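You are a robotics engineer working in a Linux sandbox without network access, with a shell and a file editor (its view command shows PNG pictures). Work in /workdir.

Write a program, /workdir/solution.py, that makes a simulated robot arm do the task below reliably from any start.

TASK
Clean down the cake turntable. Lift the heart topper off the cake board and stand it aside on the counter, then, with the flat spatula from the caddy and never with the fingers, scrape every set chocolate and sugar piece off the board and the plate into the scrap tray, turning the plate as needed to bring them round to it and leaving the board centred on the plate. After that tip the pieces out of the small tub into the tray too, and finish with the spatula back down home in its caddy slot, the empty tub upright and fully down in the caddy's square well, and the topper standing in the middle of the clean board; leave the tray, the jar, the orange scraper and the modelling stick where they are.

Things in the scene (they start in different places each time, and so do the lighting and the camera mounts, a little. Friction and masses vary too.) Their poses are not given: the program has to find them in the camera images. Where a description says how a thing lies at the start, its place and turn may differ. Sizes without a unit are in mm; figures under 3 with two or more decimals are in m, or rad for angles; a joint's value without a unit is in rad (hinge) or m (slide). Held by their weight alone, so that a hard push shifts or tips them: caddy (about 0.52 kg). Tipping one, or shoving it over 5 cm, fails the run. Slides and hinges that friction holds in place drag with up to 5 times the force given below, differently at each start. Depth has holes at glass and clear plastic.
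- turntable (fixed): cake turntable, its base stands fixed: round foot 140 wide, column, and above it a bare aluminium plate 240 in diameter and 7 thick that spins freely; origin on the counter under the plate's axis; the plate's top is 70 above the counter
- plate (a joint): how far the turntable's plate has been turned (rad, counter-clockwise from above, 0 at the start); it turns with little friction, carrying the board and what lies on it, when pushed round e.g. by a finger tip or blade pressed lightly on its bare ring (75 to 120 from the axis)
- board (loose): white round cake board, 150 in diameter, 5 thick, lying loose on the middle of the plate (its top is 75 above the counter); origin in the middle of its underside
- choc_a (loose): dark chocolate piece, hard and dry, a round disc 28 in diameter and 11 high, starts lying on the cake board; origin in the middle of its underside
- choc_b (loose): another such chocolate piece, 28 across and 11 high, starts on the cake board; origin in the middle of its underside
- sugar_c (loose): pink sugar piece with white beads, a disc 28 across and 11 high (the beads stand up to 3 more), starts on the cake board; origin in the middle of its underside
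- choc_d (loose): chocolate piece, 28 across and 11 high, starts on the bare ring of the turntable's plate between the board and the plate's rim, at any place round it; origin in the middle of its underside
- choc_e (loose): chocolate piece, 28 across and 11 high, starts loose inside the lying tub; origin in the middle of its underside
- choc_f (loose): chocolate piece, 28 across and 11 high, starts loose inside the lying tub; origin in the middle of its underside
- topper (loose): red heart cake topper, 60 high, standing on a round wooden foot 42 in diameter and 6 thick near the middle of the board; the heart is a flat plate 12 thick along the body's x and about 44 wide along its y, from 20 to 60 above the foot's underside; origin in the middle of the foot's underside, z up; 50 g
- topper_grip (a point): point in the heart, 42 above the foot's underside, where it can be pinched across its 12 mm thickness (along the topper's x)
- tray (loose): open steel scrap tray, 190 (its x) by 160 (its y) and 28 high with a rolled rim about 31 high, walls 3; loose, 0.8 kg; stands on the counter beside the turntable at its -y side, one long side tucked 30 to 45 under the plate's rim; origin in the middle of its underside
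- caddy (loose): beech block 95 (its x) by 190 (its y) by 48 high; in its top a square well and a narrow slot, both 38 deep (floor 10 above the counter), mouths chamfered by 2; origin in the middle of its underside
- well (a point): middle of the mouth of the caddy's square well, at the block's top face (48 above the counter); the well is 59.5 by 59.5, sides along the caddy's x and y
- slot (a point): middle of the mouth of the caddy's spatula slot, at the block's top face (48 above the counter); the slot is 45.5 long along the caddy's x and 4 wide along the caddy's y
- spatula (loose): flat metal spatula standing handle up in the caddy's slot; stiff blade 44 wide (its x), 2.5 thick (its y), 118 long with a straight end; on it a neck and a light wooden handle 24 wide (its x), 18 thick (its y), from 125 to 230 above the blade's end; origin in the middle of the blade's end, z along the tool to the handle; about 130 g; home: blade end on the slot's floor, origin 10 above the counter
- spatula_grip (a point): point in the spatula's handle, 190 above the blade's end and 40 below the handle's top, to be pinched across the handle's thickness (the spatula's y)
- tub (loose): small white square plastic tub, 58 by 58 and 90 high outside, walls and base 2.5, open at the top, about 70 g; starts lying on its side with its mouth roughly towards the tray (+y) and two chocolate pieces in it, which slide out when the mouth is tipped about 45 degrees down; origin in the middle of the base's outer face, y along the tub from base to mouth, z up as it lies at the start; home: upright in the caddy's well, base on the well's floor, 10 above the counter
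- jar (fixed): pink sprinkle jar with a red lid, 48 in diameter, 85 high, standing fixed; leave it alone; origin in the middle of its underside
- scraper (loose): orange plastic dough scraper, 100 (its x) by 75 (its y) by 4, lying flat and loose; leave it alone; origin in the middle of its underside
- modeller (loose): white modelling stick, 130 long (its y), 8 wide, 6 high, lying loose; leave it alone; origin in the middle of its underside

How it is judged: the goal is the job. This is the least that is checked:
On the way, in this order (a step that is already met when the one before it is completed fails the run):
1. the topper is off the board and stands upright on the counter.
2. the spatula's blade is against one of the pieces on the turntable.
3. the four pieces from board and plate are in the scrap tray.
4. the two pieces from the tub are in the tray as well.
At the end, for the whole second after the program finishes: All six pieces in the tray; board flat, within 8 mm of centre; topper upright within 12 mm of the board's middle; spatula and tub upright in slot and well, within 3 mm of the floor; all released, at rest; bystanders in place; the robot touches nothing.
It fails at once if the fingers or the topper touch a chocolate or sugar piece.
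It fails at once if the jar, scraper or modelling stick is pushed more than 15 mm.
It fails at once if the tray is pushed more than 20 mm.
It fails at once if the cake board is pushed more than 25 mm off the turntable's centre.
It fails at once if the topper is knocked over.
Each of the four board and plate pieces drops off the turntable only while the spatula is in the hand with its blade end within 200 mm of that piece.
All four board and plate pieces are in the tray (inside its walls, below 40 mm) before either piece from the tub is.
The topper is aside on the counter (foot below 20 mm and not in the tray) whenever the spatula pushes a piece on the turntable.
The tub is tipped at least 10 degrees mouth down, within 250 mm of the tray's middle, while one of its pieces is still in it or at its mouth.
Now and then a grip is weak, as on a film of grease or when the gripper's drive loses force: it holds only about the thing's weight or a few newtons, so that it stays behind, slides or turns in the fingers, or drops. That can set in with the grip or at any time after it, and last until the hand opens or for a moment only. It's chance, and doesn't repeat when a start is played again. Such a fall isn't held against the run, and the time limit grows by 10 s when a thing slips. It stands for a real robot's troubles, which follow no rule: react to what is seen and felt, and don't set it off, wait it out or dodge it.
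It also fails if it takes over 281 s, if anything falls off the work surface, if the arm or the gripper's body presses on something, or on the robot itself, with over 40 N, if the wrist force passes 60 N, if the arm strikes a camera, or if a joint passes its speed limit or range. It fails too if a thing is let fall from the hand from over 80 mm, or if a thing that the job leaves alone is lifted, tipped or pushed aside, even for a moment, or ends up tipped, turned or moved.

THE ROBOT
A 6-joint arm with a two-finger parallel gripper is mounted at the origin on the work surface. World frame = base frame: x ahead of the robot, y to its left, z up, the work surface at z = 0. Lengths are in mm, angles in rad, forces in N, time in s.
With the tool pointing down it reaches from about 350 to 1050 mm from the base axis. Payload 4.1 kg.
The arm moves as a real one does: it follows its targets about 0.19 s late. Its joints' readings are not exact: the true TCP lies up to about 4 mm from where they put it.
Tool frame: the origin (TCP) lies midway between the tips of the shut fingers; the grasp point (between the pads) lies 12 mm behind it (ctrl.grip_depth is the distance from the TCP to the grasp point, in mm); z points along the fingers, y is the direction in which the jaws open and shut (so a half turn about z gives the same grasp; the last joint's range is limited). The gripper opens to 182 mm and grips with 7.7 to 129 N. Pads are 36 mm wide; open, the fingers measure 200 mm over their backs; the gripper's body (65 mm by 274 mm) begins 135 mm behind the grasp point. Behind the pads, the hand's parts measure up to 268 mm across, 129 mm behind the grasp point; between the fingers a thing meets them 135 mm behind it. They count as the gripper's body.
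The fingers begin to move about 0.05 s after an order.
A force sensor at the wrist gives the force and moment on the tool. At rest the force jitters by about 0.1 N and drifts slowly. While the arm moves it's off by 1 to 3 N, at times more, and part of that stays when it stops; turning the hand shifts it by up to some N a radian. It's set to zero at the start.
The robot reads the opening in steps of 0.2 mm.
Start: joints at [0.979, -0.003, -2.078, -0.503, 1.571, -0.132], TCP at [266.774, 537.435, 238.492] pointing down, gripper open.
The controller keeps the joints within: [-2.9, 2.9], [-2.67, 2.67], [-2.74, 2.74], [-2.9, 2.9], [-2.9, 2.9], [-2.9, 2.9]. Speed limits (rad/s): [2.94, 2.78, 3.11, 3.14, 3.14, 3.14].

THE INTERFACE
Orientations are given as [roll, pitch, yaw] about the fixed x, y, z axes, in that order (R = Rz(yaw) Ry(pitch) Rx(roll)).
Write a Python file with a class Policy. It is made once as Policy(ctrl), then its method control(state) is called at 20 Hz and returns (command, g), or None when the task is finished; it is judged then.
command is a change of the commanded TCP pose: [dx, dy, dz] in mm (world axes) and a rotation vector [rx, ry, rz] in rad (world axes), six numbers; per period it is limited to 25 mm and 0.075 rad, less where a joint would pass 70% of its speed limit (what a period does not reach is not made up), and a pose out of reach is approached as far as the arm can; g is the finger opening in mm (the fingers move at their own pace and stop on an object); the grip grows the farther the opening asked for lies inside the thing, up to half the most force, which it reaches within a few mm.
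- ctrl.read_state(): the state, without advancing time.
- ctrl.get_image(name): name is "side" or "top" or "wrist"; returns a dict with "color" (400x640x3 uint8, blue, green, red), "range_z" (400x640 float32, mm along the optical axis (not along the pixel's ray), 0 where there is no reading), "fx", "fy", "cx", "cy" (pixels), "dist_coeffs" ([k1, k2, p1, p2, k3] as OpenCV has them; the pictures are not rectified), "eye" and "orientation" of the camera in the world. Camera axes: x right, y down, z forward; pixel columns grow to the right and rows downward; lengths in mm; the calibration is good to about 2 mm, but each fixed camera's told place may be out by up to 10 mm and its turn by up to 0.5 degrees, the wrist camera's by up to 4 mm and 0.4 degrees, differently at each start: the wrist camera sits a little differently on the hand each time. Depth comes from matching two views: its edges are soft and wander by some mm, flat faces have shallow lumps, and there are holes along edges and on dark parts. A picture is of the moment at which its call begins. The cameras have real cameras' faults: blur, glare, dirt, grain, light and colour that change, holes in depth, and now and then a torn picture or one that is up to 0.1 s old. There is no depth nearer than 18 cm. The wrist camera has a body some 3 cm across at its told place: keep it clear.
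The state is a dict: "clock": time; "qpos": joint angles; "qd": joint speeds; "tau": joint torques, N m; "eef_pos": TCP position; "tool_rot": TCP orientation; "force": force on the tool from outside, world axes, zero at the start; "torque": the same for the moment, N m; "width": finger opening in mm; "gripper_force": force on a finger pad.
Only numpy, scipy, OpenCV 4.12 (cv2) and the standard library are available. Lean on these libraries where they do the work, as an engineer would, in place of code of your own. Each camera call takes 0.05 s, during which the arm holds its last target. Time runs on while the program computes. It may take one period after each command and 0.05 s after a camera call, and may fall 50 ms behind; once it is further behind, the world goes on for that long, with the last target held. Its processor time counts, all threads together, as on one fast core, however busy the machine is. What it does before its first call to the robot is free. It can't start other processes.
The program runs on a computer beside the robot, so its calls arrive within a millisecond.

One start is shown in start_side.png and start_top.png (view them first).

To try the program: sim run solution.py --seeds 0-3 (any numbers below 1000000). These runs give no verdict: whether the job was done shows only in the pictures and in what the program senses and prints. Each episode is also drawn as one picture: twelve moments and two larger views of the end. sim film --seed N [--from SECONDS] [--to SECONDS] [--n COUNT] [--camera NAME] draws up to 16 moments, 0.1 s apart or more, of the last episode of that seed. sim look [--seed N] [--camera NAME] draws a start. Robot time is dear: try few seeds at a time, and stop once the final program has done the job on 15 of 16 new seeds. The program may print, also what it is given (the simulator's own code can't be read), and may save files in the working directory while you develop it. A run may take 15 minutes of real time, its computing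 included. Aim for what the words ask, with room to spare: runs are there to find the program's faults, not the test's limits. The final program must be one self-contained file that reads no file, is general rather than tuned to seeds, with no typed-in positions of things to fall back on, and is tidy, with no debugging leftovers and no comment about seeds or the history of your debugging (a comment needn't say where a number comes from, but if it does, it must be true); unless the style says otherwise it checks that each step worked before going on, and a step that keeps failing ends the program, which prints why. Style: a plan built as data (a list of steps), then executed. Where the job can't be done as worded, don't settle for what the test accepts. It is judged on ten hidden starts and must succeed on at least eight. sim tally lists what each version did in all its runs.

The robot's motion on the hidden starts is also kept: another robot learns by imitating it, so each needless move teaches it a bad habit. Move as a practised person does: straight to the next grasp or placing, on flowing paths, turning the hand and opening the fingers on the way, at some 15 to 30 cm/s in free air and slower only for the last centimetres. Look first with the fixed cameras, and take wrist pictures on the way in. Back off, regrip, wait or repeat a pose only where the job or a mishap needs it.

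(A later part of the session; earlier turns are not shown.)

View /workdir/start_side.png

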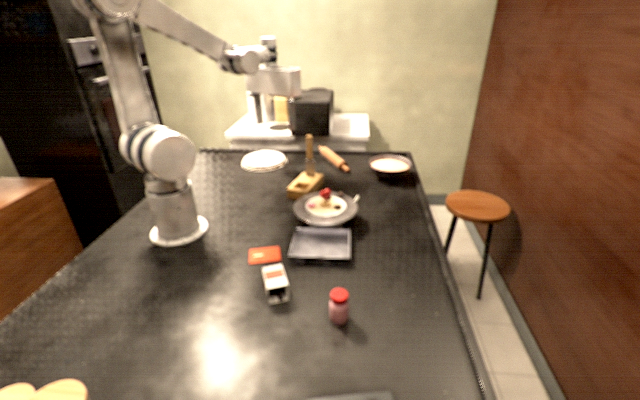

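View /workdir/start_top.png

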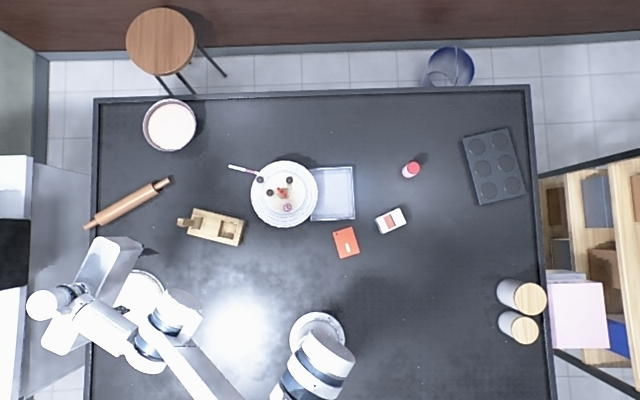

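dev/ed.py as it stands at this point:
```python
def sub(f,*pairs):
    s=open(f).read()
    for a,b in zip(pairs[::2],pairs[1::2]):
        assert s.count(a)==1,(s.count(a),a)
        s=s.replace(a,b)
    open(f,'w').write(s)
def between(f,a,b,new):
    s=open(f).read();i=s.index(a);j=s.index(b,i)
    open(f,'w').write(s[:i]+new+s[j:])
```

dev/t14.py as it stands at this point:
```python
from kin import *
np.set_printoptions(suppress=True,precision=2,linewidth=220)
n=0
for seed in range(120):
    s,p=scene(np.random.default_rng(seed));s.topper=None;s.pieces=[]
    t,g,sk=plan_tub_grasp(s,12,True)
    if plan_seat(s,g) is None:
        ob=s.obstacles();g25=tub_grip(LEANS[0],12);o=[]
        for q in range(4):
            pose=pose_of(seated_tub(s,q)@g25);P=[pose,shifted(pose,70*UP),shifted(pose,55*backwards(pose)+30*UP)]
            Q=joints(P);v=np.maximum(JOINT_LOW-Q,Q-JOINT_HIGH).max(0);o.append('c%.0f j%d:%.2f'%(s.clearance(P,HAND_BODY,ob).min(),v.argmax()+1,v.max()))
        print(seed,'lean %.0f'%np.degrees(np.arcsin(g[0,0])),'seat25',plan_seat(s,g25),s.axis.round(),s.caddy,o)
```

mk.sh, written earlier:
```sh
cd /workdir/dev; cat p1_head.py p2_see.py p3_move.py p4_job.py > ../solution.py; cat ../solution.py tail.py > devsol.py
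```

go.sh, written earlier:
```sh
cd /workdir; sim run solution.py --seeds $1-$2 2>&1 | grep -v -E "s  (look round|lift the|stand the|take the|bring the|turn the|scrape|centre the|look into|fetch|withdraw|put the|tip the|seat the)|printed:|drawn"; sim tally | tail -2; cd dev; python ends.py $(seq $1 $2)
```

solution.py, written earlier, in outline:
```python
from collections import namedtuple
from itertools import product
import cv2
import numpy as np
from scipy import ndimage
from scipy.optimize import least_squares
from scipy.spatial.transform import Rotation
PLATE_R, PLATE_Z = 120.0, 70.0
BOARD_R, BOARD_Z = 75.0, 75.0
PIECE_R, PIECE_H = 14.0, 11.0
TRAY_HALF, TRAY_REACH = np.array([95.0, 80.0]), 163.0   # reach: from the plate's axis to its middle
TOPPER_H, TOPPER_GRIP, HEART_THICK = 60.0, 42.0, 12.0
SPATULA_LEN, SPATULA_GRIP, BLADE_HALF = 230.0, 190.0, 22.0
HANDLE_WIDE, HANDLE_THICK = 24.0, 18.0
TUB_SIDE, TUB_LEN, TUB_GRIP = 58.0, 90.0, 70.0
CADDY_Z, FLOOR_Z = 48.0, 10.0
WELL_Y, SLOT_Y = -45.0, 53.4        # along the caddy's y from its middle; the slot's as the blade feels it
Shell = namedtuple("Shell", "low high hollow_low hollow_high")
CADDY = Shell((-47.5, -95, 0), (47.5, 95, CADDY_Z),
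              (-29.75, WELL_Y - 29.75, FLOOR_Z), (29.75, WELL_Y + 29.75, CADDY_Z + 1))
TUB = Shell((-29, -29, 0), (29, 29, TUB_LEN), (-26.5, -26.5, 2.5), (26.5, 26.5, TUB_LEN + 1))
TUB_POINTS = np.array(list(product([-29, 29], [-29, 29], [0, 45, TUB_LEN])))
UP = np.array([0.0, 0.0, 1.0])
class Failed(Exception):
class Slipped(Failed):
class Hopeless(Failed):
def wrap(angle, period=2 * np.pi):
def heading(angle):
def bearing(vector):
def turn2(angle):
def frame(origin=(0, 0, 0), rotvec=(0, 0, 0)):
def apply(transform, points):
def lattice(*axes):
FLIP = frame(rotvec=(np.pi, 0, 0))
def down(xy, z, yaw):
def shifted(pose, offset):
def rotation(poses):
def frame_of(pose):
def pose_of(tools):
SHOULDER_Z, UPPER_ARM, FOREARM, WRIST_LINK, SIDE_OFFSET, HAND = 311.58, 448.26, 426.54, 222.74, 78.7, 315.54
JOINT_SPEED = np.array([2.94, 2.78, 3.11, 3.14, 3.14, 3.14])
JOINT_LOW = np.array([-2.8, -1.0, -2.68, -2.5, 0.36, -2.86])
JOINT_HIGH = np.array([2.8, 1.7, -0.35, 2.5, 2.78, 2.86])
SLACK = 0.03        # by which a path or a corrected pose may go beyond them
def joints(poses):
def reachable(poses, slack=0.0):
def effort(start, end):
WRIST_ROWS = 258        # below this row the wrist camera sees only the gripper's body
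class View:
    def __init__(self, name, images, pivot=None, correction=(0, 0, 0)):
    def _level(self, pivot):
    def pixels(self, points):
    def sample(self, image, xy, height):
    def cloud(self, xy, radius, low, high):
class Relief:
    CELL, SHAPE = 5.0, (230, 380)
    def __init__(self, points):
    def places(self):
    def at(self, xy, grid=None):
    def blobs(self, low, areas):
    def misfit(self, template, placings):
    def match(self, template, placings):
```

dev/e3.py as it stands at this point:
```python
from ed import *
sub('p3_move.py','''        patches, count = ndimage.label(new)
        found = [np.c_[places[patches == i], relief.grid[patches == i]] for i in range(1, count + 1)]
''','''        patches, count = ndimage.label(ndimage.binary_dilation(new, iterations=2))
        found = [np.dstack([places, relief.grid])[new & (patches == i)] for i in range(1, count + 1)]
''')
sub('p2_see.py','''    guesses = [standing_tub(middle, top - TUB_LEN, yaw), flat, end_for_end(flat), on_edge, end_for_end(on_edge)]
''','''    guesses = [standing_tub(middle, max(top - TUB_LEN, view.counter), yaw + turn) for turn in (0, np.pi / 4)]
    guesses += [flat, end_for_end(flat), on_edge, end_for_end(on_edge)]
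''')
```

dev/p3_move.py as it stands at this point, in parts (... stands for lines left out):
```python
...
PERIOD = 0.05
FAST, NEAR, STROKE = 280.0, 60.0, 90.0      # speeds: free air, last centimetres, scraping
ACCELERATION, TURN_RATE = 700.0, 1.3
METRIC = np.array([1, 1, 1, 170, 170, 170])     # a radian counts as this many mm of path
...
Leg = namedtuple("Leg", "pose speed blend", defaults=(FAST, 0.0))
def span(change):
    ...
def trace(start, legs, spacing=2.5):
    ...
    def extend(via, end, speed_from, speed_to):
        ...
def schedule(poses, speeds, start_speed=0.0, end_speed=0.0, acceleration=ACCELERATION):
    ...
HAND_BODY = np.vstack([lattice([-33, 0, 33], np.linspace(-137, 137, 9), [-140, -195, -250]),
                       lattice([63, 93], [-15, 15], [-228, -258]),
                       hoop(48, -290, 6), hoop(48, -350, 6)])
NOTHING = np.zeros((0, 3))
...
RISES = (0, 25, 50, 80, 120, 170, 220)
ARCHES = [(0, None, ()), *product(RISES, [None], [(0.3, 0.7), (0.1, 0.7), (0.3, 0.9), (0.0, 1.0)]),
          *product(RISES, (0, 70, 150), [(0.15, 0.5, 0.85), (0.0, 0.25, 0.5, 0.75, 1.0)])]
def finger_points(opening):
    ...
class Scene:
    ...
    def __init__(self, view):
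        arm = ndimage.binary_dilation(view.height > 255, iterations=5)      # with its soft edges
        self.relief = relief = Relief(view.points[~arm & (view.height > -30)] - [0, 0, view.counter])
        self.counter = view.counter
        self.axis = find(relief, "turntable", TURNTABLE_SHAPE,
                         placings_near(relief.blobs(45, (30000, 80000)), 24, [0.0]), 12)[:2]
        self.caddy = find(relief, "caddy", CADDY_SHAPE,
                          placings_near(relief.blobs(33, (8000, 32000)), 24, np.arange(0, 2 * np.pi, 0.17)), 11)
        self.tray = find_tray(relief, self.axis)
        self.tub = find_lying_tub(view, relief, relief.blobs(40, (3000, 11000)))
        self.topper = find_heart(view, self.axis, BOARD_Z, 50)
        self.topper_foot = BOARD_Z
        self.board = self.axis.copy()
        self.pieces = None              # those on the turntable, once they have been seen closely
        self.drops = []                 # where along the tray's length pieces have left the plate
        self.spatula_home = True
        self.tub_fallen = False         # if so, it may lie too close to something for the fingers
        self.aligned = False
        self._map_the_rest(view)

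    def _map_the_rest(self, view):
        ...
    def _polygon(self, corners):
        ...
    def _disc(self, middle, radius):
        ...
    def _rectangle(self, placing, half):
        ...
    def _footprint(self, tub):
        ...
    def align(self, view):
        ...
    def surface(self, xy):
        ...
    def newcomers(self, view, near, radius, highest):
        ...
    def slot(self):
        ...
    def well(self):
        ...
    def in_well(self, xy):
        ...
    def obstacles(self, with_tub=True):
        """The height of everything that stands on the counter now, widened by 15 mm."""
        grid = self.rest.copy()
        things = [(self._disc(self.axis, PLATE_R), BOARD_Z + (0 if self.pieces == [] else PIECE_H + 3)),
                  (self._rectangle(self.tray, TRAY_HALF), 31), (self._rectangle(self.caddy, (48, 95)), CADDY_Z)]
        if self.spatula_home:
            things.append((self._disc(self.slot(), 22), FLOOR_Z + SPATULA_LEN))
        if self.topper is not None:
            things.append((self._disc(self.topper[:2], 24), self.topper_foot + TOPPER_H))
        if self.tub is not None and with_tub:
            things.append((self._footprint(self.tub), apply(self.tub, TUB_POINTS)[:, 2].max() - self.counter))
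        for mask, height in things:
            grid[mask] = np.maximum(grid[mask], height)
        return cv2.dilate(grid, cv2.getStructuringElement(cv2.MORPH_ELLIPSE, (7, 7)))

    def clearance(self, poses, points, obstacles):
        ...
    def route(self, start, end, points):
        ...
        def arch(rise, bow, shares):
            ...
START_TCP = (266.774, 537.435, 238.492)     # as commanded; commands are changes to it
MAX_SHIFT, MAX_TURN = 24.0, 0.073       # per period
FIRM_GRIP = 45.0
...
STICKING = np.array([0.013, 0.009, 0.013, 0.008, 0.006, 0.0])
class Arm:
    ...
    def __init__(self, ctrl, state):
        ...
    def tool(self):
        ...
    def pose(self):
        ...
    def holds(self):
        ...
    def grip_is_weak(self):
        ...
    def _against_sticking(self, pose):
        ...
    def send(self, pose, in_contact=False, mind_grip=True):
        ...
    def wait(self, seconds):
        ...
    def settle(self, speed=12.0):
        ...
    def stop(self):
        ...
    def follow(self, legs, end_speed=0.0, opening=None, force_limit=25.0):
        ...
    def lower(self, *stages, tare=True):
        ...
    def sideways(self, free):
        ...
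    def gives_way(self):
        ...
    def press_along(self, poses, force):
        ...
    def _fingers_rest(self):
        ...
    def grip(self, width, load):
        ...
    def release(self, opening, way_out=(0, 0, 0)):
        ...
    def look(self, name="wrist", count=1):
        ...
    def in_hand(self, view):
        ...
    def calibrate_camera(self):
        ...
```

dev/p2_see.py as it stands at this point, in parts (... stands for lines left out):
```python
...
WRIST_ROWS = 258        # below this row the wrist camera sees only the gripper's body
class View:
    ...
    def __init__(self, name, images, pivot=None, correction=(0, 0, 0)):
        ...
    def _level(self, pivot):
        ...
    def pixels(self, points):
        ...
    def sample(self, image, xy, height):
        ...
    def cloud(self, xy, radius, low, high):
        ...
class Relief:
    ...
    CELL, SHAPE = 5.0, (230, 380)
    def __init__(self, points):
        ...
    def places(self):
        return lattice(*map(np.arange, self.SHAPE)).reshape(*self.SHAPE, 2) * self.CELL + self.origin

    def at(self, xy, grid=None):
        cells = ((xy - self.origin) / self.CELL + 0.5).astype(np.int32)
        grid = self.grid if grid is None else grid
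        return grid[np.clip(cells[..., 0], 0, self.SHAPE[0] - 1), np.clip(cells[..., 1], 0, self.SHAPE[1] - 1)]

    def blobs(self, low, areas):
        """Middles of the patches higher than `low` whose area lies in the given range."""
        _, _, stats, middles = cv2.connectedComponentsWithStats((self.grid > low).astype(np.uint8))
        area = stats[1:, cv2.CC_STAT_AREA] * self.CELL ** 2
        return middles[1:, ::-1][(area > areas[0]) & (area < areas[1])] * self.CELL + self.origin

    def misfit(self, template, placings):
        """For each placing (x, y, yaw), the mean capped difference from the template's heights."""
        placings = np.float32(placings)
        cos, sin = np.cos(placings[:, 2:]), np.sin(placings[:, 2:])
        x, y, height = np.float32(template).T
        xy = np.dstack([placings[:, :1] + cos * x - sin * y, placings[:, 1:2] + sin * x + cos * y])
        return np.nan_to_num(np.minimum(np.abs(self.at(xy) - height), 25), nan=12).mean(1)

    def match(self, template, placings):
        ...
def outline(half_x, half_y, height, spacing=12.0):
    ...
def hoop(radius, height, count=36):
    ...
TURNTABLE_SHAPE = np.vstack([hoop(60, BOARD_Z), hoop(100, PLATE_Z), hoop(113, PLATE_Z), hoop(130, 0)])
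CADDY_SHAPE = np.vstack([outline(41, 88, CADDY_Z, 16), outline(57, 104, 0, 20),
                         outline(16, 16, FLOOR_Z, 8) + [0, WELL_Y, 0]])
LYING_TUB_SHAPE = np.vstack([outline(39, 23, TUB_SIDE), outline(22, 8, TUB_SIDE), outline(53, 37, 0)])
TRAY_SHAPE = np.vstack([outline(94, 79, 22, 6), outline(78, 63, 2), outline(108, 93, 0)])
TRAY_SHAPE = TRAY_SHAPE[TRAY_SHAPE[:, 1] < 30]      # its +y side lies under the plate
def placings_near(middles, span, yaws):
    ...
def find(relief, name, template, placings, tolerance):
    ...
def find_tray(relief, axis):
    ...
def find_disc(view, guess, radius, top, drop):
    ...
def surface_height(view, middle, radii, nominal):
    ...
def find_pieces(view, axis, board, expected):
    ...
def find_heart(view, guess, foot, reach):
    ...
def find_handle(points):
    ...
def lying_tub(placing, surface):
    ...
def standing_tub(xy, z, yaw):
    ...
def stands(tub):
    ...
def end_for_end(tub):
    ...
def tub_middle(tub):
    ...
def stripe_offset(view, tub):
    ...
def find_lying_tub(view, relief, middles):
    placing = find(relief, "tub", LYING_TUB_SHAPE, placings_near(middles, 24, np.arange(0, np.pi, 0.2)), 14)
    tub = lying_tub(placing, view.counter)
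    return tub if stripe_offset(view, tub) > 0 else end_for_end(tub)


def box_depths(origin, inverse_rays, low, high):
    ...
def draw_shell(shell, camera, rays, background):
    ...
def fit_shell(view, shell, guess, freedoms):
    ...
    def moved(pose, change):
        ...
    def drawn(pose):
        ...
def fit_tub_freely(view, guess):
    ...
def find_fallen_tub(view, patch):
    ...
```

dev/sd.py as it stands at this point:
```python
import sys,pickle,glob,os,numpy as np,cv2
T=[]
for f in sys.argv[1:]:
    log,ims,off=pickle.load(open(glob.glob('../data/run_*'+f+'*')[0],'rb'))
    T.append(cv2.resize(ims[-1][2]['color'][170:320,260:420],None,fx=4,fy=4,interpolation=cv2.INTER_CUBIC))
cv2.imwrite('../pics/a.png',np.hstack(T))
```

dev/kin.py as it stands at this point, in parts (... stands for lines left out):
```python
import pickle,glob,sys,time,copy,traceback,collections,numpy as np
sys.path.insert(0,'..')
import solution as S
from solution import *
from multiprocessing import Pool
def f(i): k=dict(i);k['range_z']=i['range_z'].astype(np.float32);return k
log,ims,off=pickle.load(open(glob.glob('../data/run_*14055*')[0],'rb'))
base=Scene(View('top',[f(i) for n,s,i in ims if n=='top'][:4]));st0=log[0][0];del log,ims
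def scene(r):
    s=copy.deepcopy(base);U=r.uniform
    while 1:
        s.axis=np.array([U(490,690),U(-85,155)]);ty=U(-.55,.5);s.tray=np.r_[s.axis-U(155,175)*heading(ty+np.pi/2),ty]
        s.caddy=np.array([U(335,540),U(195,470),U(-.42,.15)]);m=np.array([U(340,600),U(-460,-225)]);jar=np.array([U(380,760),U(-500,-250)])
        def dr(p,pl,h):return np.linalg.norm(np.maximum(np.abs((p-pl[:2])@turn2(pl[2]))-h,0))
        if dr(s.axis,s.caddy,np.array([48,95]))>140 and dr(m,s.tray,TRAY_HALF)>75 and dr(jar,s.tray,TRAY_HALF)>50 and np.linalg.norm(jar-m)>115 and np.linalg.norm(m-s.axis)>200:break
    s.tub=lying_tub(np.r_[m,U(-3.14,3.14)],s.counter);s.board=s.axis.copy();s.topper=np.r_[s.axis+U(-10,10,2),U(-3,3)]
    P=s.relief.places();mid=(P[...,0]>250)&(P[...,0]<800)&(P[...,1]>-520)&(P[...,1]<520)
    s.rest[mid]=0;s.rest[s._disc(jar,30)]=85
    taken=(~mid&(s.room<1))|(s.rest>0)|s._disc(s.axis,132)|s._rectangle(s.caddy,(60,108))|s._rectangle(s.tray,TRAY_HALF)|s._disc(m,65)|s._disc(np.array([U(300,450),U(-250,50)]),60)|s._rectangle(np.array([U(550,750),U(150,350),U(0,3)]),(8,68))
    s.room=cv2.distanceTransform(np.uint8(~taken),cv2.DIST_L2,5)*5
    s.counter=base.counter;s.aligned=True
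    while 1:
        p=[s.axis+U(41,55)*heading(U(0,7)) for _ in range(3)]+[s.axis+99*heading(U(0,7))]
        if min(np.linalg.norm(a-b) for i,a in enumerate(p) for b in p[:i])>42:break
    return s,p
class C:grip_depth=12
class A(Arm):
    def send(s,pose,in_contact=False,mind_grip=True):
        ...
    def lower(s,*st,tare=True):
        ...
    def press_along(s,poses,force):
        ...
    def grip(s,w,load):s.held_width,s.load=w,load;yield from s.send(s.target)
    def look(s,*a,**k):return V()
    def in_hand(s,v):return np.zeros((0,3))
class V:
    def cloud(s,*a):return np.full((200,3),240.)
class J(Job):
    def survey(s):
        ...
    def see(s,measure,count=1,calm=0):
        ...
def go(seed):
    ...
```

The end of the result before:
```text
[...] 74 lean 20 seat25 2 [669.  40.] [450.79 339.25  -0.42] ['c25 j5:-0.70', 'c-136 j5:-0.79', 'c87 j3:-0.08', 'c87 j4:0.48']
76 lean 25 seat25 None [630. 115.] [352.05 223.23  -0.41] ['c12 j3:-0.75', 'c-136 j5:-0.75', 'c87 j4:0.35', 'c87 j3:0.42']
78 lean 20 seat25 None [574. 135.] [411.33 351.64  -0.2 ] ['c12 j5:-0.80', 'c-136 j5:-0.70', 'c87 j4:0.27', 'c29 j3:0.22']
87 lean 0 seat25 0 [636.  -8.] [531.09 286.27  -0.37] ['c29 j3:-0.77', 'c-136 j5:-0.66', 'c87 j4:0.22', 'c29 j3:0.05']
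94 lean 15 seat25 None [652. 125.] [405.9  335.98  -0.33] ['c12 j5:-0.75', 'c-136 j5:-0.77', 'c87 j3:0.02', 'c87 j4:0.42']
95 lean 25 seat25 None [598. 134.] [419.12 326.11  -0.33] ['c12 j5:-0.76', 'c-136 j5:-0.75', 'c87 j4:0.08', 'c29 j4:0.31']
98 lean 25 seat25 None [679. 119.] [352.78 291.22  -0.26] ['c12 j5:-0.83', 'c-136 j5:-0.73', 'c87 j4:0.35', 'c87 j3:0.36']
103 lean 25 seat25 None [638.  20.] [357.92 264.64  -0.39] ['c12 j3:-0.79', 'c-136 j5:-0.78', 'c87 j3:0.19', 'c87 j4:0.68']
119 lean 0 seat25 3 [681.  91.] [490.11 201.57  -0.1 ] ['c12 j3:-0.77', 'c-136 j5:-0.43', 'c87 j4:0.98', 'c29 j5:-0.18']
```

```bash
cd /workdir/dev; cat > e12.py <<'EOF'
from ed import *
sub('p3_move.py','''        things = [(self._disc(self.axis, PLATE_R), BOARD_Z + (0 if self.pieces == [] else PIECE_H + 3)),
''','''        litter = 0 if self.pieces == [] else PIECE_H + 3
        things = [(self._disc(self.axis, PLATE_R), PLATE_Z + litter), (self._disc(self.board, BOARD_R), BOARD_Z + litter),
''')
sub('p3_move.py','''PLATE_Z + litter), (self._disc(self.board''','''PLATE_Z + litter),
                  (self._disc(self.board''')
EOF
python e12.py; sh mk.sh; export OMP_NUM_THREADS=1 OPENBLAS_NUM_THREADS=1; python kin.py 0 600 | tail; python t14.py
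```

```text
585 False ['could not seat the tub in the well: the tub needs another grip'] [] [ 546.6  151.2  408.4  385.9   -0.3  345.6 -304.   -58. ]
599 600 Counter({'could not seat the tub in the well: the tub needs another grip': 78}) time [60.2 72.5] cpu [(0.35, 'take the tub'), (0.36, 'take the tub'), (0.36, 'take the tub'), (0.41, 'take the tub'), (0.42, 'take the tub')]
6 lean 10 seat25 0 [598.  -3.] [537.43 369.01  -0.04] ['c87 j3:-0.27', 'c-136 j5:-0.51', 'c87 j4:0.40', 'c17 j5:-0.08']
10 lean 20 seat25 0 [551. 148.] [392.9  361.61  -0.23] ['c17 j5:-0.77', 'c-136 j5:-0.74', 'c87 j4:0.12', 'c29 j3:0.29']
13 lean -10 seat25 0 [663. 120.] [350.83 455.28  -0.07] ['c87 j5:-0.74', 'c-136 j5:-0.74', 'c87 j4:0.02', 'c87 j4:0.26']
31 lean -10 seat25 0 [671. -69.] [473.87 205.91  -0.39] ['c17 j5:-0.88', 'c-136 j5:-0.63', 'c87 j4:0.55', 'c87 j3:0.15']
49 lean 25 seat25 None [615.   4.] [451.51 200.16  -0.34] ['c12 j5:-0.92', 'c-136 j5:-0.61', 'c87 j4:0.69', 'c34 j3:0.14']
51 lean 20 seat25 None [619. 120.] [411.61 263.54  -0.36] ['c12 j5:-0.83', 'c-136 j5:-0.71', 'c87 j4:0.35', 'c73 j3:0.31']
53 lean 0 seat25 0 [550.  59.] [495.02 441.62  -0.02] ['c78 j3:-0.34', 'c-136 j5:-0.58', 'c87 j4:0.25', 'c17 j5:-0.07']
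59 lean 25 seat25 None [608. 113.] [373.18 239.08  -0.42] ['c12 j3:-0.81', 'c-136 j5:-0.76', 'c87 j4:0.25', 'c87 j3:0.38']
74 lean 20 seat25 2 [669.  40.] [450.79 339.25  -0.42] ['c30 j5:-0.70', 'c-136 j5:-0.79', 'c87 j3:-0.08', 'c87 j4:0.48']
76 lean 25 seat25 None [630. 115.] [352.05 223.23  -0.41] ['c12 j3:-0.75', 'c-136 j5:-0.75', 'c87 j4:0.35', 'c87 j3:0.42']
87 lean 0 seat25 0 [636.  -8.] [531.09 286.27  -0.37] ['c29 j3:-0.77', 'c-136 j5:-0.66', 'c87 j4:0.22', 'c29 j3:0.05']
94 lean 15 seat25 None [652. 125.] [405.9  335.98  -0.33] ['c12 j5:-0.75', 'c-136 j5:-0.77', 'c87 j3:0.02', 'c87 j4:0.42']
95 lean 25 seat25 None [598. 134.] [419.12 326.11  -0.33] ['c12 j5:-0.76', 'c-136 j5:-0.75', 'c87 j4:0.08', 'c34 j4:0.31']
119 lean 0 seat25 3 [681.  91.] [490.11 201.57  -0.1 ] ['c12 j3:-0.77', 'c-136 j5:-0.43', 'c87 j4:0.98', 'c34 j5:-0.18']
```

```bash
cd /workdir; awk 'length>120{print FILENAME": "FNR": "length}' solution.py; sh dev/go.sh 28 31
```

View /workdir/pics/ends.png

```text
seed 28: ran (72.9 s, 0.3 s of it while the program computed)
  peaks (forces smoothed over 0.04 s; joint_speed as a share of its limit): {'wrist_N': 21.82, 'joint_speed': 0.53}
      71.5 s  board 3.4 mm off the plate's centre, topper 1.5 mm off the board's
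      71.5 s  done
seed 29: ran (74.43 s, 0.83 s of it while the program computed)
  peaks (forces smoothed over 0.04 s; joint_speed as a share of its limit): {'wrist_N': 30.75, 'joint_speed': 0.54}
      73.1 s  board 1.6 mm off the plate's centre, topper 1.0 mm off the board's
      73.1 s  done
seed 30: ran (74.4 s, 0.05 s of it while the program computed)
  peaks (forces smoothed over 0.04 s; joint_speed as a share of its limit): {'wrist_N': 33.29, 'joint_speed': 0.51}
       5.4 s  could not stand the topper aside: the grip has gone weak
      66.9 s  the grip has gone weak; gripping again
      73.0 s  board 2.0 mm off the plate's centre, topper 1.1 mm off the board's
      73.0 s  done
seed 31: ran (66.31 s, 0.11 s of it while the program computed)
  peaks (forces smoothed over 0.04 s; joint_speed as a share of its limit): {'wrist_N': 13.45, 'joint_speed': 0.54}
      65.0 s  board 2.1 mm off the plate's centre, topper 1.4 mm off the board's
      65.0 s  done
4 run
version 22, solution.py: 4 runs, on seeds 24-27; peak wrist force 29 N, highest fall 52 mm, largest shift of a thing to be left alone 0 mm
version 23, solution.py as it stands: 4 runs, on seeds 28-31; peak wrist force 33 N, highest fall 45 mm, largest shift of a thing to be left alone 0 mm
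```

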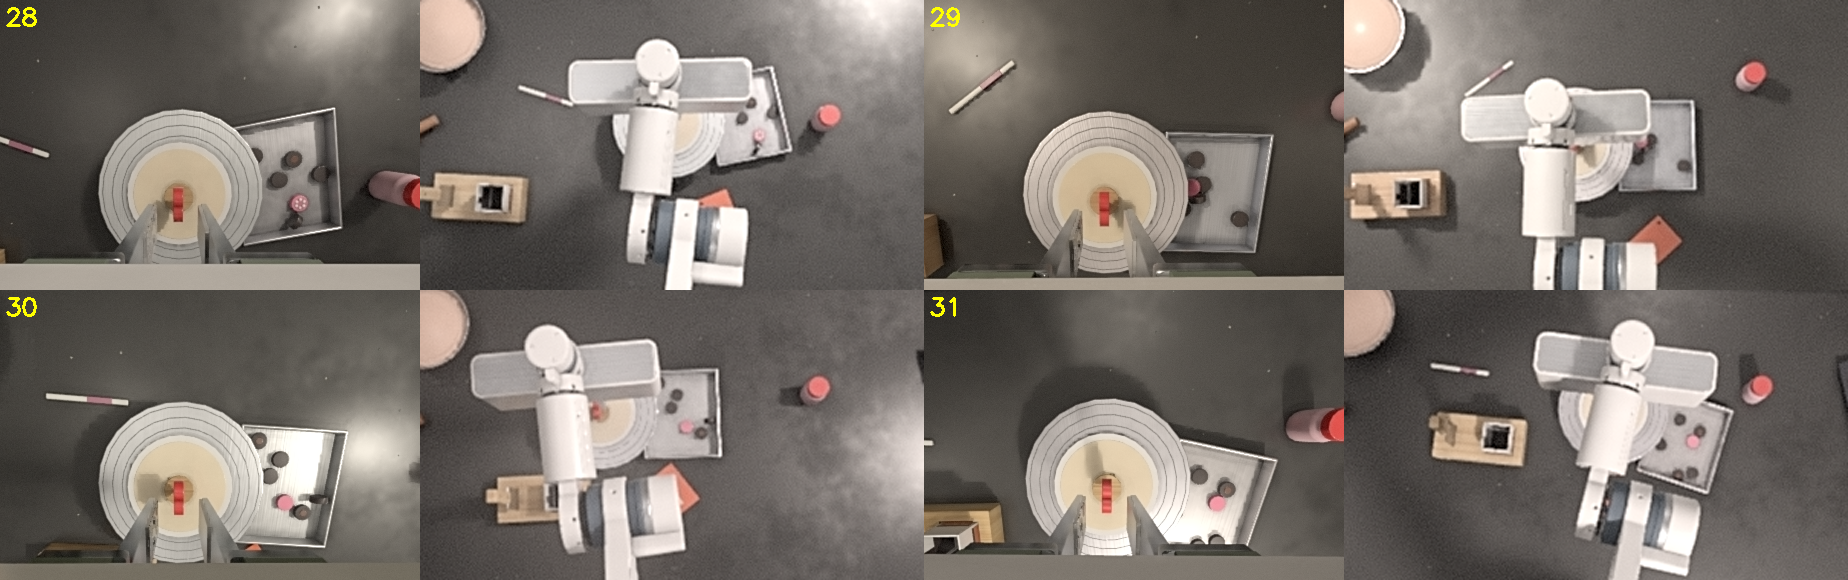

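```bash
cd /workdir; cat > dev/side.py <<'EOF'
import sys,subprocess,cv2,numpy as np
T=[]
for a in sys.argv[1:]:
    s,t=a.split(':');o=subprocess.run(f'sim film --seed {s} --from {t} --to {float(t)+.2} --n 1 --camera side',shell=True,capture_output=True,text=True,cwd='/workdir').stdout
    im=cv2.imread(o.split()[-1])[185:325,255:415];im=cv2.resize(im,None,fx=3.6,fy=3.6,interpolation=cv2.INTER_CUBIC);im=np.uint8(255*(im/255)**.75);cv2.putText(im,s,(5,25),0,.8,(0,255,255),2);T.append(im)
while len(T)%3:T.append(T[0]*0)
cv2.imwrite('/workdir/pics/a.png',np.vstack([np.hstack(T[i:i+3]) for i in range(0,len(T),3)]))
EOF
sh dev/go.sh 32 35
```

View /workdir/pics/ends.png

```text
seed 32: ran (71.87 s, 0.12 s of it while the program computed)
  peaks (forces smoothed over 0.04 s; joint_speed as a share of its limit): {'wrist_N': 12.93, 'joint_speed': 0.53}
      70.5 s  board 1.7 mm off the plate's centre, topper 0.7 mm off the board's
      70.5 s  done
seed 33: ran (16.52 s, 0.12 s of it while the program computed)
  peaks (forces smoothed over 0.04 s; joint_speed as a share of its limit): {'wrist_N': 1.92, 'joint_speed': 0.37}
       0.1 s  could not look round: the caddy is not to be seen
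       0.4 s  could not look round: the caddy is not to be seen
       0.7 s  could not look round: the caddy is not to be seen
      13.1 s  could not take the spatula: the caddy is not clearly seen
      13.6 s  could not take the spatula: the caddy is not clearly seen
      14.1 s  could not take the spatula: the caddy is not clearly seen
      14.6 s  could not take the spatula: the caddy is not clearly seen
      15.1 s  could not take the spatula: the caddy is not clearly seen
      15.1 s  giving up
seed 34: ran (80.65 s)
  peaks (forces smoothed over 0.04 s; joint_speed as a share of its limit): {'wrist_N': 22.9, 'joint_speed': 0.54}
      13.5 s  the grip has gone weak; gripping again
      22.1 s  could not turn the plate: the spatula has moved in the fingers
      25.9 s  the grip has gone weak; gripping again
      79.3 s  board 2.2 mm off the plate's centre, topper 0.5 mm off the board's
      79.3 s  done
seed 35: ran (75.61 s, 0.06 s of it while the program computed)
  peaks (forces smoothed over 0.04 s; joint_speed as a share of its limit): {'wrist_N': 29.05, 'joint_speed': 0.54}
      74.3 s  board 1.5 mm off the plate's centre, topper 0.7 mm off the board's
      74.3 s  done
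4 run
version 22, solution.py: 4 runs, on seeds 24-27; peak wrist force 29 N, highest fall 52 mm, largest shift of a thing to be left alone 0 mm
version 23, solution.py as it stands: 8 runs, on seeds 28-35; peak wrist force 33 N, highest fall 45 mm, largest shift of a thing to be left alone 0 mm
```

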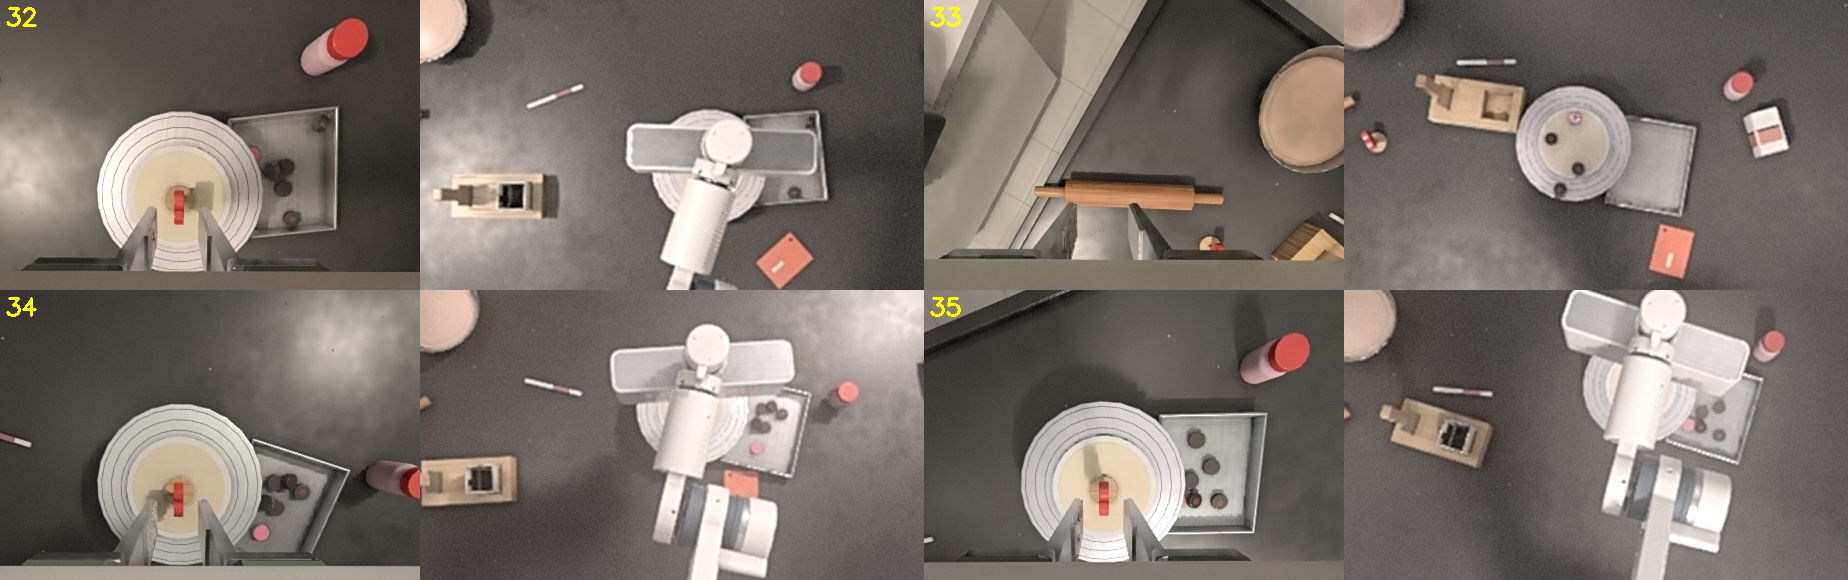

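```bash
cd /workdir; cat > dev/cap2.py <<'EOF'
import pickle,os,time,numpy as np
class Policy:
    def __init__(s,c):s.c=c
    def control(s,st):
        ims=[s.c.get_image('top') for _ in range(4)]
        for i in ims:i['range_z']=i['range_z'].astype(np.float16)
        n='%d_%d'%(time.time()*10%1e6,os.getpid());pickle.dump(ims,open('/workdir/data/top_%s.pkl'%n,'wb'));print(n)
EOF
sim run dev/cap2.py --seeds 33 | tail -4; sim run dev/cap2.py --seeds 100-139 | grep -E "^seed.*ran|^    [0-9]" | paste - - > dev/tops.txt; head -3 dev/tops.txt; ls data/top_* | wc -l
```

```text
  peaks (forces smoothed over 0.04 s; joint_speed as a share of its limit): {'wrist_N': 0.04, 'joint_speed': 0.0}
  printed:
    263821_9932
1 run
seed 100: ran (1.5 s)	    263959_10043
seed 101: ran (1.5 s)	    263959_10046
seed 102: ran (1.5 s)	    263963_10049
41
```

```bash
cd /workdir/dev; cat > e13.py <<'EOF'
from ed import *
between('p2_see.py','    def blobs(self','    def misfit','''    def peaks(self, low, high, radius, taken=False):
        """The few places around which most of a disc is between the two heights, leaving out `taken` cells."""
        size = 2 * int(radius / self.CELL) + 1
        disc = cv2.getStructuringElement(cv2.MORPH_ELLIPSE, (size, size)).astype(np.float32)
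        cover = cv2.filter2D(np.float32((self.grid > low) & (self.grid < high) & np.logical_not(taken)), -1, disc)
        places, found = self.places(), []
        while len(found) < 5 and cover.max() > 0.25 * disc.sum():
            found.append(places[np.unravel_index(np.argmax(cover), self.SHAPE)])
            cover[np.linalg.norm(places - found[-1], axis=2) < 1.5 * radius] = 0
        return found

''')
between('p3_move.py','        self.axis = find(relief','        self.topper = find_heart','''        self.axis = find(relief, "turntable", TURNTABLE_SHAPE,
                         placings_near(relief.peaks(60, 95, PLATE_R), 24, [0.0]), 12)[:2]
        self.tray = find_tray(relief, self.axis)
        taken = self._disc(self.axis, PLATE_R + 10)
        self.caddy = find(relief, "caddy", CADDY_SHAPE,
                          placings_near(relief.peaks(36, 58, 95, taken), 32, np.arange(0, 2 * np.pi, 0.17)), 9)
        taken |= self._rectangle(self.caddy, (60, 108))
        self.tub = find_lying_tub(view, relief, relief.peaks(48, 68, 45, taken))
''')
EOF
python e13.py; sh mk.sh; cat > t15.py <<'EOF'
import pickle,glob,sys,time,numpy as np
sys.path.insert(0,'..')
import solution as S
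from solution import *
from multiprocessing import Pool
np.set_printoptions(suppress=True,precision=1,linewidth=200)
def f(i): k=dict(i);k['range_z']=i['range_z'].astype(np.float32);return k
M=[];_m=Relief.match
def m(s,t,p):
    b,e=_m(s,t,p);e2=99
    if len(p) and len(t)!=len(TRAY_SHAPE):
        far=p[np.linalg.norm(p[:,:2]-b[:2],axis=1)>70]
        if len(far):e2=_m(s,t,far)[1]
    M.append('%.1f/%.0f'%(e,e2));return b,e
Relief.match=m
def go(fn):
    M.clear();v=View('top',[f(i) for i in pickle.load(open(fn,'rb'))]);t=time.process_time()
    try:sc=Scene(v)
    except Failed as e:return fn+str(e)+str(M),None
    im=np.uint8(v.color).copy()
    def poly(P,z,c):cv2.polylines(im,[np.int32(v.pixels(np.c_[P,np.full(len(P),z+v.counter)])*8)],True,c,1,cv2.LINE_AA,3)
    poly(sc.axis+hoop(120,0)[:,:2],70,(0,255,0));R=np.array([[1,1],[1,-1],[-1,-1],[-1,1]])
    poly(sc.tray[:2]+R*TRAY_HALF@turn2(sc.tray[2]).T,28,(255,255,0));poly(sc.well()+R*30@turn2(sc.caddy[2]).T,48,(0,255,0));poly(apply(sc.tub,[(0,-29,0),(0,29,0),(0,0,90)])[:,:2],58,(255,0,0));poly(sc.topper[:2]+np.outer([-22,22],heading(sc.topper[2])),135,(255,0,0))
    return '%s %s %s ax %s tray %.2f cad %s tub %s str %.0f cpu %.1f'%(fn[-16:-4],' '.join(M),'',sc.axis,wrap(sc.tray[2]),np.r_[sc.caddy[:2],wrap(sc.caddy[2])*57],tub_middle(sc.tub),stripe_offset(v,sc.tub),time.process_time()-t),im[115:265,160:450]
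with Pool(4) as p:R=p.map(go,sorted(glob.glob('../data/top_*')))
for r in R:print(r[0])
T=[r[1] for r in R if r[1] is not None]
while len(T)%6:T.append(T[0]*0)
cv2.imwrite('../pics/a.png',np.vstack([np.hstack(T[i:i+6]) for i in range(0,len(T),6)]))
EOF
export OMP_NUM_THREADS=1 OPENBLAS_NUM_THREADS=1; python t15.py
```

View /workdir/pics/a.png

```text
_263821_9932 5.7/11 5.1/99 5.7/99 6.6/12  ax [519.   58.6] tray -0.18 cad [602.4 270.   -7.4] tub [ 551.6 -353.4] str 12 cpu 0.4
263957_10047 5.3/11 4.7/99 4.8/99 6.0/11  ax [489.2 -42. ] tray -0.43 cad [568.2 265.    0.6] tub [ 459.6 -430.6] str 12 cpu 0.4
263959_10043 5.3/11 5.2/99 4.6/99 5.0/12  ax [515.   88.8] tray -0.09 cad [359.4 379.2 -13.9] tub [ 417.4 -344.6] str 14 cpu 0.4
263959_10046 5.5/12 4.5/99 5.8/99 6.7/12  ax [544.4 119.8] tray 0.47 cad [503.6 347.2  -6.7] tub [ 366.6 -265. ] str 12 cpu 0.4
263963_10049 5.4/12 5.1/99 5.0/99 6.5/12  ax [575.2  85. ] tray 0.09 cad [514.6 320.2  -2.7] tub [ 420.  -351.6] str 12 cpu 0.4
264095_10868 5.2/11 5.2/99 4.7/99 6.6/12  ax [631.6 -13. ] tray -0.11 cad [520.6 260.  -14.7] tub [ 494.6 -345.8] str 13 cpu 0.4
264111_10862 5.0/10 4.6/99 5.1/99 6.0/12  ax [650.8  52.6] tray -0.00 cad [504.2 287.  -12.3] tub [ 454. -320.] str 12 cpu 0.4
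264130_10871 5.2/12 5.1/99 4.9/99 7.0/12  ax [570.8 127.2] tray 0.51 cad [489.2 425.   -3.1] tub [ 455.6 -269.2] str 11 cpu 0.4
264138_10865 5.3/11 4.5/99 5.4/99 6.3/12  ax [620.4 -61.8] tray -0.53 cad [419.2 414.4 -12.3] tub [ 452.2 -450.8] str 12 cpu 0.4
264241_11601 4.7/11 4.4/99 4.8/99 5.9/12  ax [616. -71.] tray -0.13 cad [461.  237.2 -12.1] tub [ 395.2 -335. ] str 12 cpu 0.5
264293_11681 5.3/12 5.1/99 5.4/99 6.4/12  ax [496.  134.4] tray 0.22 cad [490.2 359.  -18.8] tub [ 363.  -455.4] str 12 cpu 0.5
264303_11684 5.3/11 4.4/99 5.2/99 6.1/13  ax [662.  -45.2] tray -0.32 cad [565.2 253.6 -16.2] tub [ 458.  -445.4] str 12 cpu 0.4
264313_11687 5.2/12 4.2/99 5.2/99 6.4/12  ax [596.   14.6] tray 0.23 cad [394.  323.8   0.7] tub [ 499.8 -317. ] str 12 cpu 0.4
264388_12088 5.6/12 5.3/99 5.1/99 6.4/11  ax [522.4  87.4] tray -0.07 cad [518.2 363.    2.5] tub [ 514.2 -431. ] str 13 cpu 0.4
264456_12497 5.6/11 5.0/99 5.8/99 5.4/12  ax [627.2 -72.6] tray -0.36 cad [494.6 461.2 -12.6] tub [ 485.4 -362.6] str 12 cpu 0.3
264463_12501 4.9/12 5.3/99 4.6/99 6.3/12  ax [ 538.8 -127.2] tray -0.60 cad [443.8 302.6 -19.1] tub [ 370.8 -413.4] str 12 cpu 0.4
264475_12527 5.7/12 4.8/99 5.0/99 6.5/12  ax [659.4  84.4] tray -0.14 cad [479.2 257.4 -15.5] tub [ 491.4 -394.4] str 12 cpu 0.4
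264543_12760 5.4/11 4.5/99 4.7/99 6.4/12  ax [503.   18.6] tray -0.39 cad [399.6 345.4 -13.4] tub [ 366.6 -293.4] str 12 cpu 0.4
264600_13314 5.7/12 4.7/99 4.9/99 6.4/11  ax [558.2 -87.2] tray 0.18 cad [537.8 296.   -0.9] tub [ 522.6 -450.2] str 12 cpu 0.4
264617_13317 5.2/11 4.1/99 4.9/99 5.9/12  ax [660.6 -50.6] tray 0.07 cad [571.8 220.   -4.8] tub [ 507.  -469.8] str 12 cpu 0.4
264620_13370 5.2/12 5.2/99 5.2/99 5.7/12  ax [617.   87.4] tray -0.03 cad [479.2 336.2 -11.2] tub [ 416.6 -217.6] str 12 cpu 0.4
264692_13622 5.4/12 5.2/99 5.0/99 5.5/12  ax [570.   39.8] tray 0.31 cad [554.2 319.  -13.9] tub [ 482.6 -437.4] str 11 cpu 0.4
264747_14130 5.3/12 5.0/99 4.9/99 7.8/12  ax [636.   13.6] tray 0.32 cad [479.8 255.4  -5.9] tub [ 472.6 -364. ] str 12 cpu 0.4
264762_14134 5.1/11 5.0/99 4.3/99 6.5/11  ax [586.   56.2] tray -0.23 cad [497.  321.6 -20. ] tub [ 544.6 -424.2] str 12 cpu 0.4
264770_14158 5.7/12 5.5/99 5.0/99 6.0/11  ax [638.2  11.2] tray 0.04 cad [551.6 396.4  -6.2] tub [ 513.  -327.6] str 12 cpu 0.4
264844_14439 5.4/11 4.9/99 5.0/99 6.7/12  ax [518.2  38.6] tray 0.26 cad [555.8 404.   -0.1] tub [ 462.  -379.8] str 13 cpu 0.4
264904_14948 5.2/11 4.5/99 4.8/99 7.1/12  ax [613.    0.8] tray -0.16 cad [499.2 389.2   1.9] tub [ 493.2 -353.6] str 12 cpu 0.4
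264921_14951 4.6/11 5.1/99 4.6/99 5.8/12  ax [621.2  23.2] tray -0.22 cad [411.  374.6  -0.5] tub [ 514.8 -387.6] str 12 cpu 0.4
264922_14977 5.1/12 4.8/99 5.1/99 5.9/12  ax [ 607.8 -117.2] tray -0.38 cad [506.  403.8  -8.9] tub [ 441.8 -407.6] str 12 cpu 0.4
264986_15211 5.6/11 4.7/99 4.6/99 5.7/11  ax [483.2 -70.6] tray -0.05 cad [410.8 240.  -17.8] tub [ 522.  -432.6] str 12 cpu 0.4
265057_15765 5.0/11 4.9/99 4.9/99 5.5/12  ax [649.2  67.8] tray 0.37 cad [523.2 265.8 -16.3] tub [ 580.2 -319. ] str 12 cpu 0.4
265066_15818 5.3/12 4.9/99 4.4/99 6.1/12  ax [632.8  -5.6] tray 0.35 cad [422.8 259.4 -16.3] tub [ 392.6 -292. ] str 12 cpu 0.4
265072_15821 5.6/12 4.7/99 5.3/99 6.3/12  ax [655.2  52.6] tray -0.07 cad [563.2 292.2 -15.5] tub [ 413.2 -271.4] str 12 cpu 0.4
265132_15999 4.8/11 5.0/99 4.7/99 6.5/12  ax [633.   -3.4] tray -0.10 cad [387.  397.   -0.6] tub [ 486.6 -384.8] str 12 cpu 0.4
265188_16582 5.2/11 4.9/99 5.0/99 6.3/12  ax [517.6  69.2] tray 0.17 cad [375.8 376.6 -11.1] tub [ 520.6 -404.2] str 12 cpu 0.4
265200_16611 5.2/12 5.3/99 4.8/99 6.5/12  ax [597.8 -89.8] tray 0.03 cad [418.4 277.8 -18. ] tub [ 415.8 -453.6] str 12 cpu 0.4
265206_16594 5.3/11 4.9/99 4.4/99 5.6/12  ax [665.4  35. ] tray 0.12 cad [514.  236.2 -19.2] tub [ 470.8 -453.2] str 12 cpu 0.5
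265267_16845 5.3/11 4.3/99 4.3/99 6.0/12  ax [509.2 -60.2] tray -0.41 cad [411.  233.2 -16.9] tub [ 376.2 -415. ] str 12 cpu 0.5
265321_17399 5.5/12 4.9/99 4.9/99 6.0/12  ax [508.  -91.8] tray -0.61 cad [469.4 256.4 -12.9] tub [ 428.2 -428.4] str 13 cpu 0.4
265334_17424 5.1/11 5.2/99 5.1/99 5.6/12  ax [614.8 146.2] tray 0.24 cad [411.8 368.6  -9.1] tub [ 495.4 -321.6] str 12 cpu 0.4
265340_17455 5.0/10 4.9/99 5.0/99 6.4/12  ax [551.2  58.8] tray 0.29 cad [484.2 307.8   2.1] tub [ 517.2 -380. ] str 13 cpu 0.4
```

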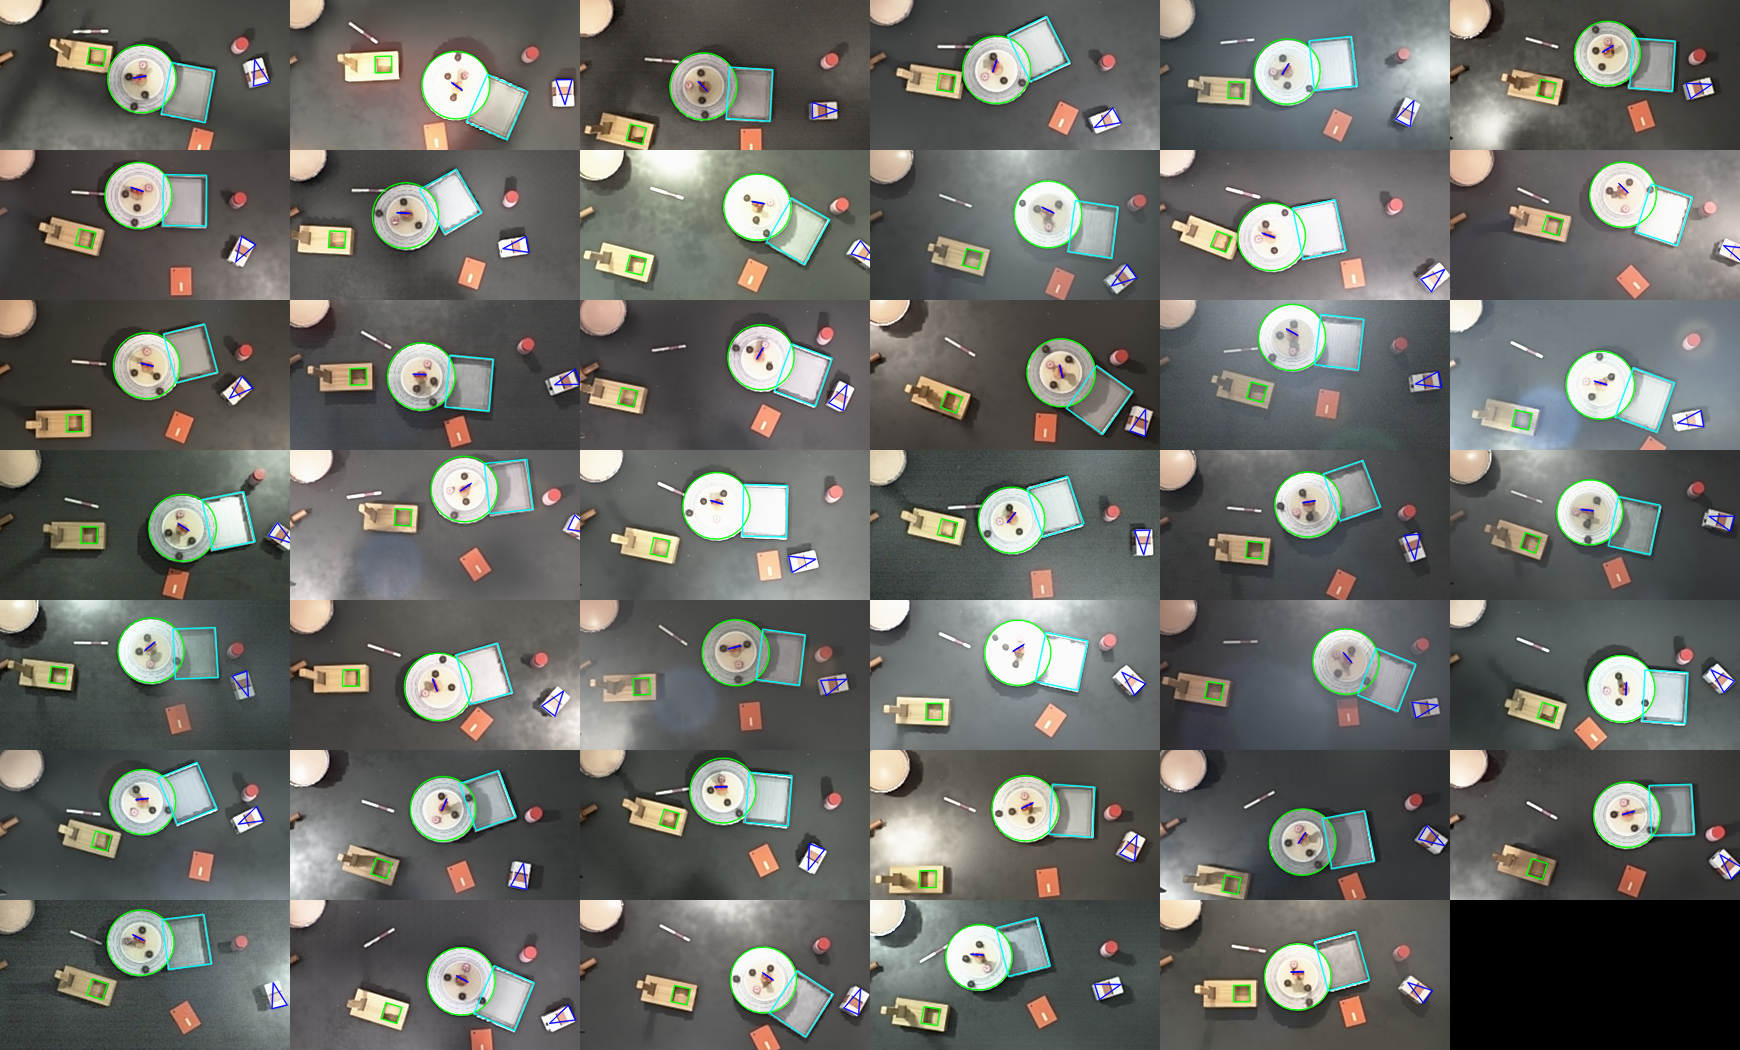

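```bash
cd /workdir/dev; cat > e14.py <<'EOF'
from ed import *
sub('p3_move.py','24, [0.0]), 12)','24, [0.0]), 9)')
sub('p2_see.py','np.arange(0, np.pi, 0.2)), 14)','np.arange(0, np.pi, 0.2)), 10)','> 0.25 * disc.sum()','> 0.18 * disc.sum()')
sub('kin.py','U(490,690),U(-85,155)','U(480,690),U(-130,155)','U(-.55,.5)','U(-.62,.55)','U(335,540),U(195,470)','U(335,610),U(195,470)','>140 and','>112 and',
'''def scene(r):
''','''REAL=[]
def load():
    for fn in sorted(glob.glob('../data/top_*')):REAL.append(Scene(View('top',[f(i) for i in pickle.load(open(fn,'rb'))])))
def scene(r):
    if REAL:
        s=copy.deepcopy(REAL[r.integers(len(REAL))]);s.tub=lying_tub(np.r_[tub_middle(s.tub),r.uniform(-3.14,3.14)],s.counter);s.aligned=True
        return s,pieces(r,s)
''','''    while 1:
        p=[s.axis''','''    return s,pieces(r,s)
def pieces(r,s):
    U=r.uniform
    while 1:
        p=[s.axis''','''break
    return s,p
''','''break
    return p
''',"  with Pool(4)","  if len(sys.argv)>3:load()\n  with Pool(4)")
EOF
python e14.py; sh mk.sh; export OMP_NUM_THREADS=1 OPENBLAS_NUM_THREADS=1; python t15.py | cut -c1-50 | sort -k5 | tail -3; python kin.py 0 600 real | tail -30;  python kin.py 0 600 | tail -30
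```

```text
264130_10871 5.2/12 5.1/99 4.9/11 7.0/12  ax [570.
264904_14948 5.2/11 4.5/99 4.8/11 7.1/12  ax [613.
264747_14130 5.3/12 5.0/99 4.9/11 7.8/12  ax [636.
600 600 Counter({'could not seat the tub in the well: the tub needs another grip': 98}) time [60.1 76.1] cpu [(0.5, 'take the tub'), (0.5, 'take the tub'), (0.51, 'take the tub'), (0.52, 'take the tub'), (0.58, 'take the tub')]
Traceback (most recent call last):
  File "/workdir/dev/kin.py", line 72, in <module>
    if len(sys.argv)>3:load()
                       ~~~~^^
  File "/workdir/dev/kin.py", line 11, in load
    for fn in sorted(glob.glob('../data/top_*')):REAL.append(Scene(View('top',[f(i) for i in pickle.load(open(fn,'rb'))])))
                                                             ~~~~~^^^^^^^^^^^^^^^^^^^^^^^^^^^^^^^^^^^^^^^^^^^^^^^^^^^^^^^^
  File "/workdir/dev/../solution.py", line 633, in __init__
    self.topper = find_heart(view, self.axis, BOARD_Z, 50)
                  ~~~~~~~~~~^^^^^^^^^^^^^^^^^^^^^^^^^^^^^^
  File "/workdir/dev/kin.py", line 57, in <lambda>
    S.find_heart=lambda v,g,*a:np.r_[g,J.cur.arm.target[3]]
                                       ^^^^^
AttributeError: type object 'J' has no attribute 'cur'
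```

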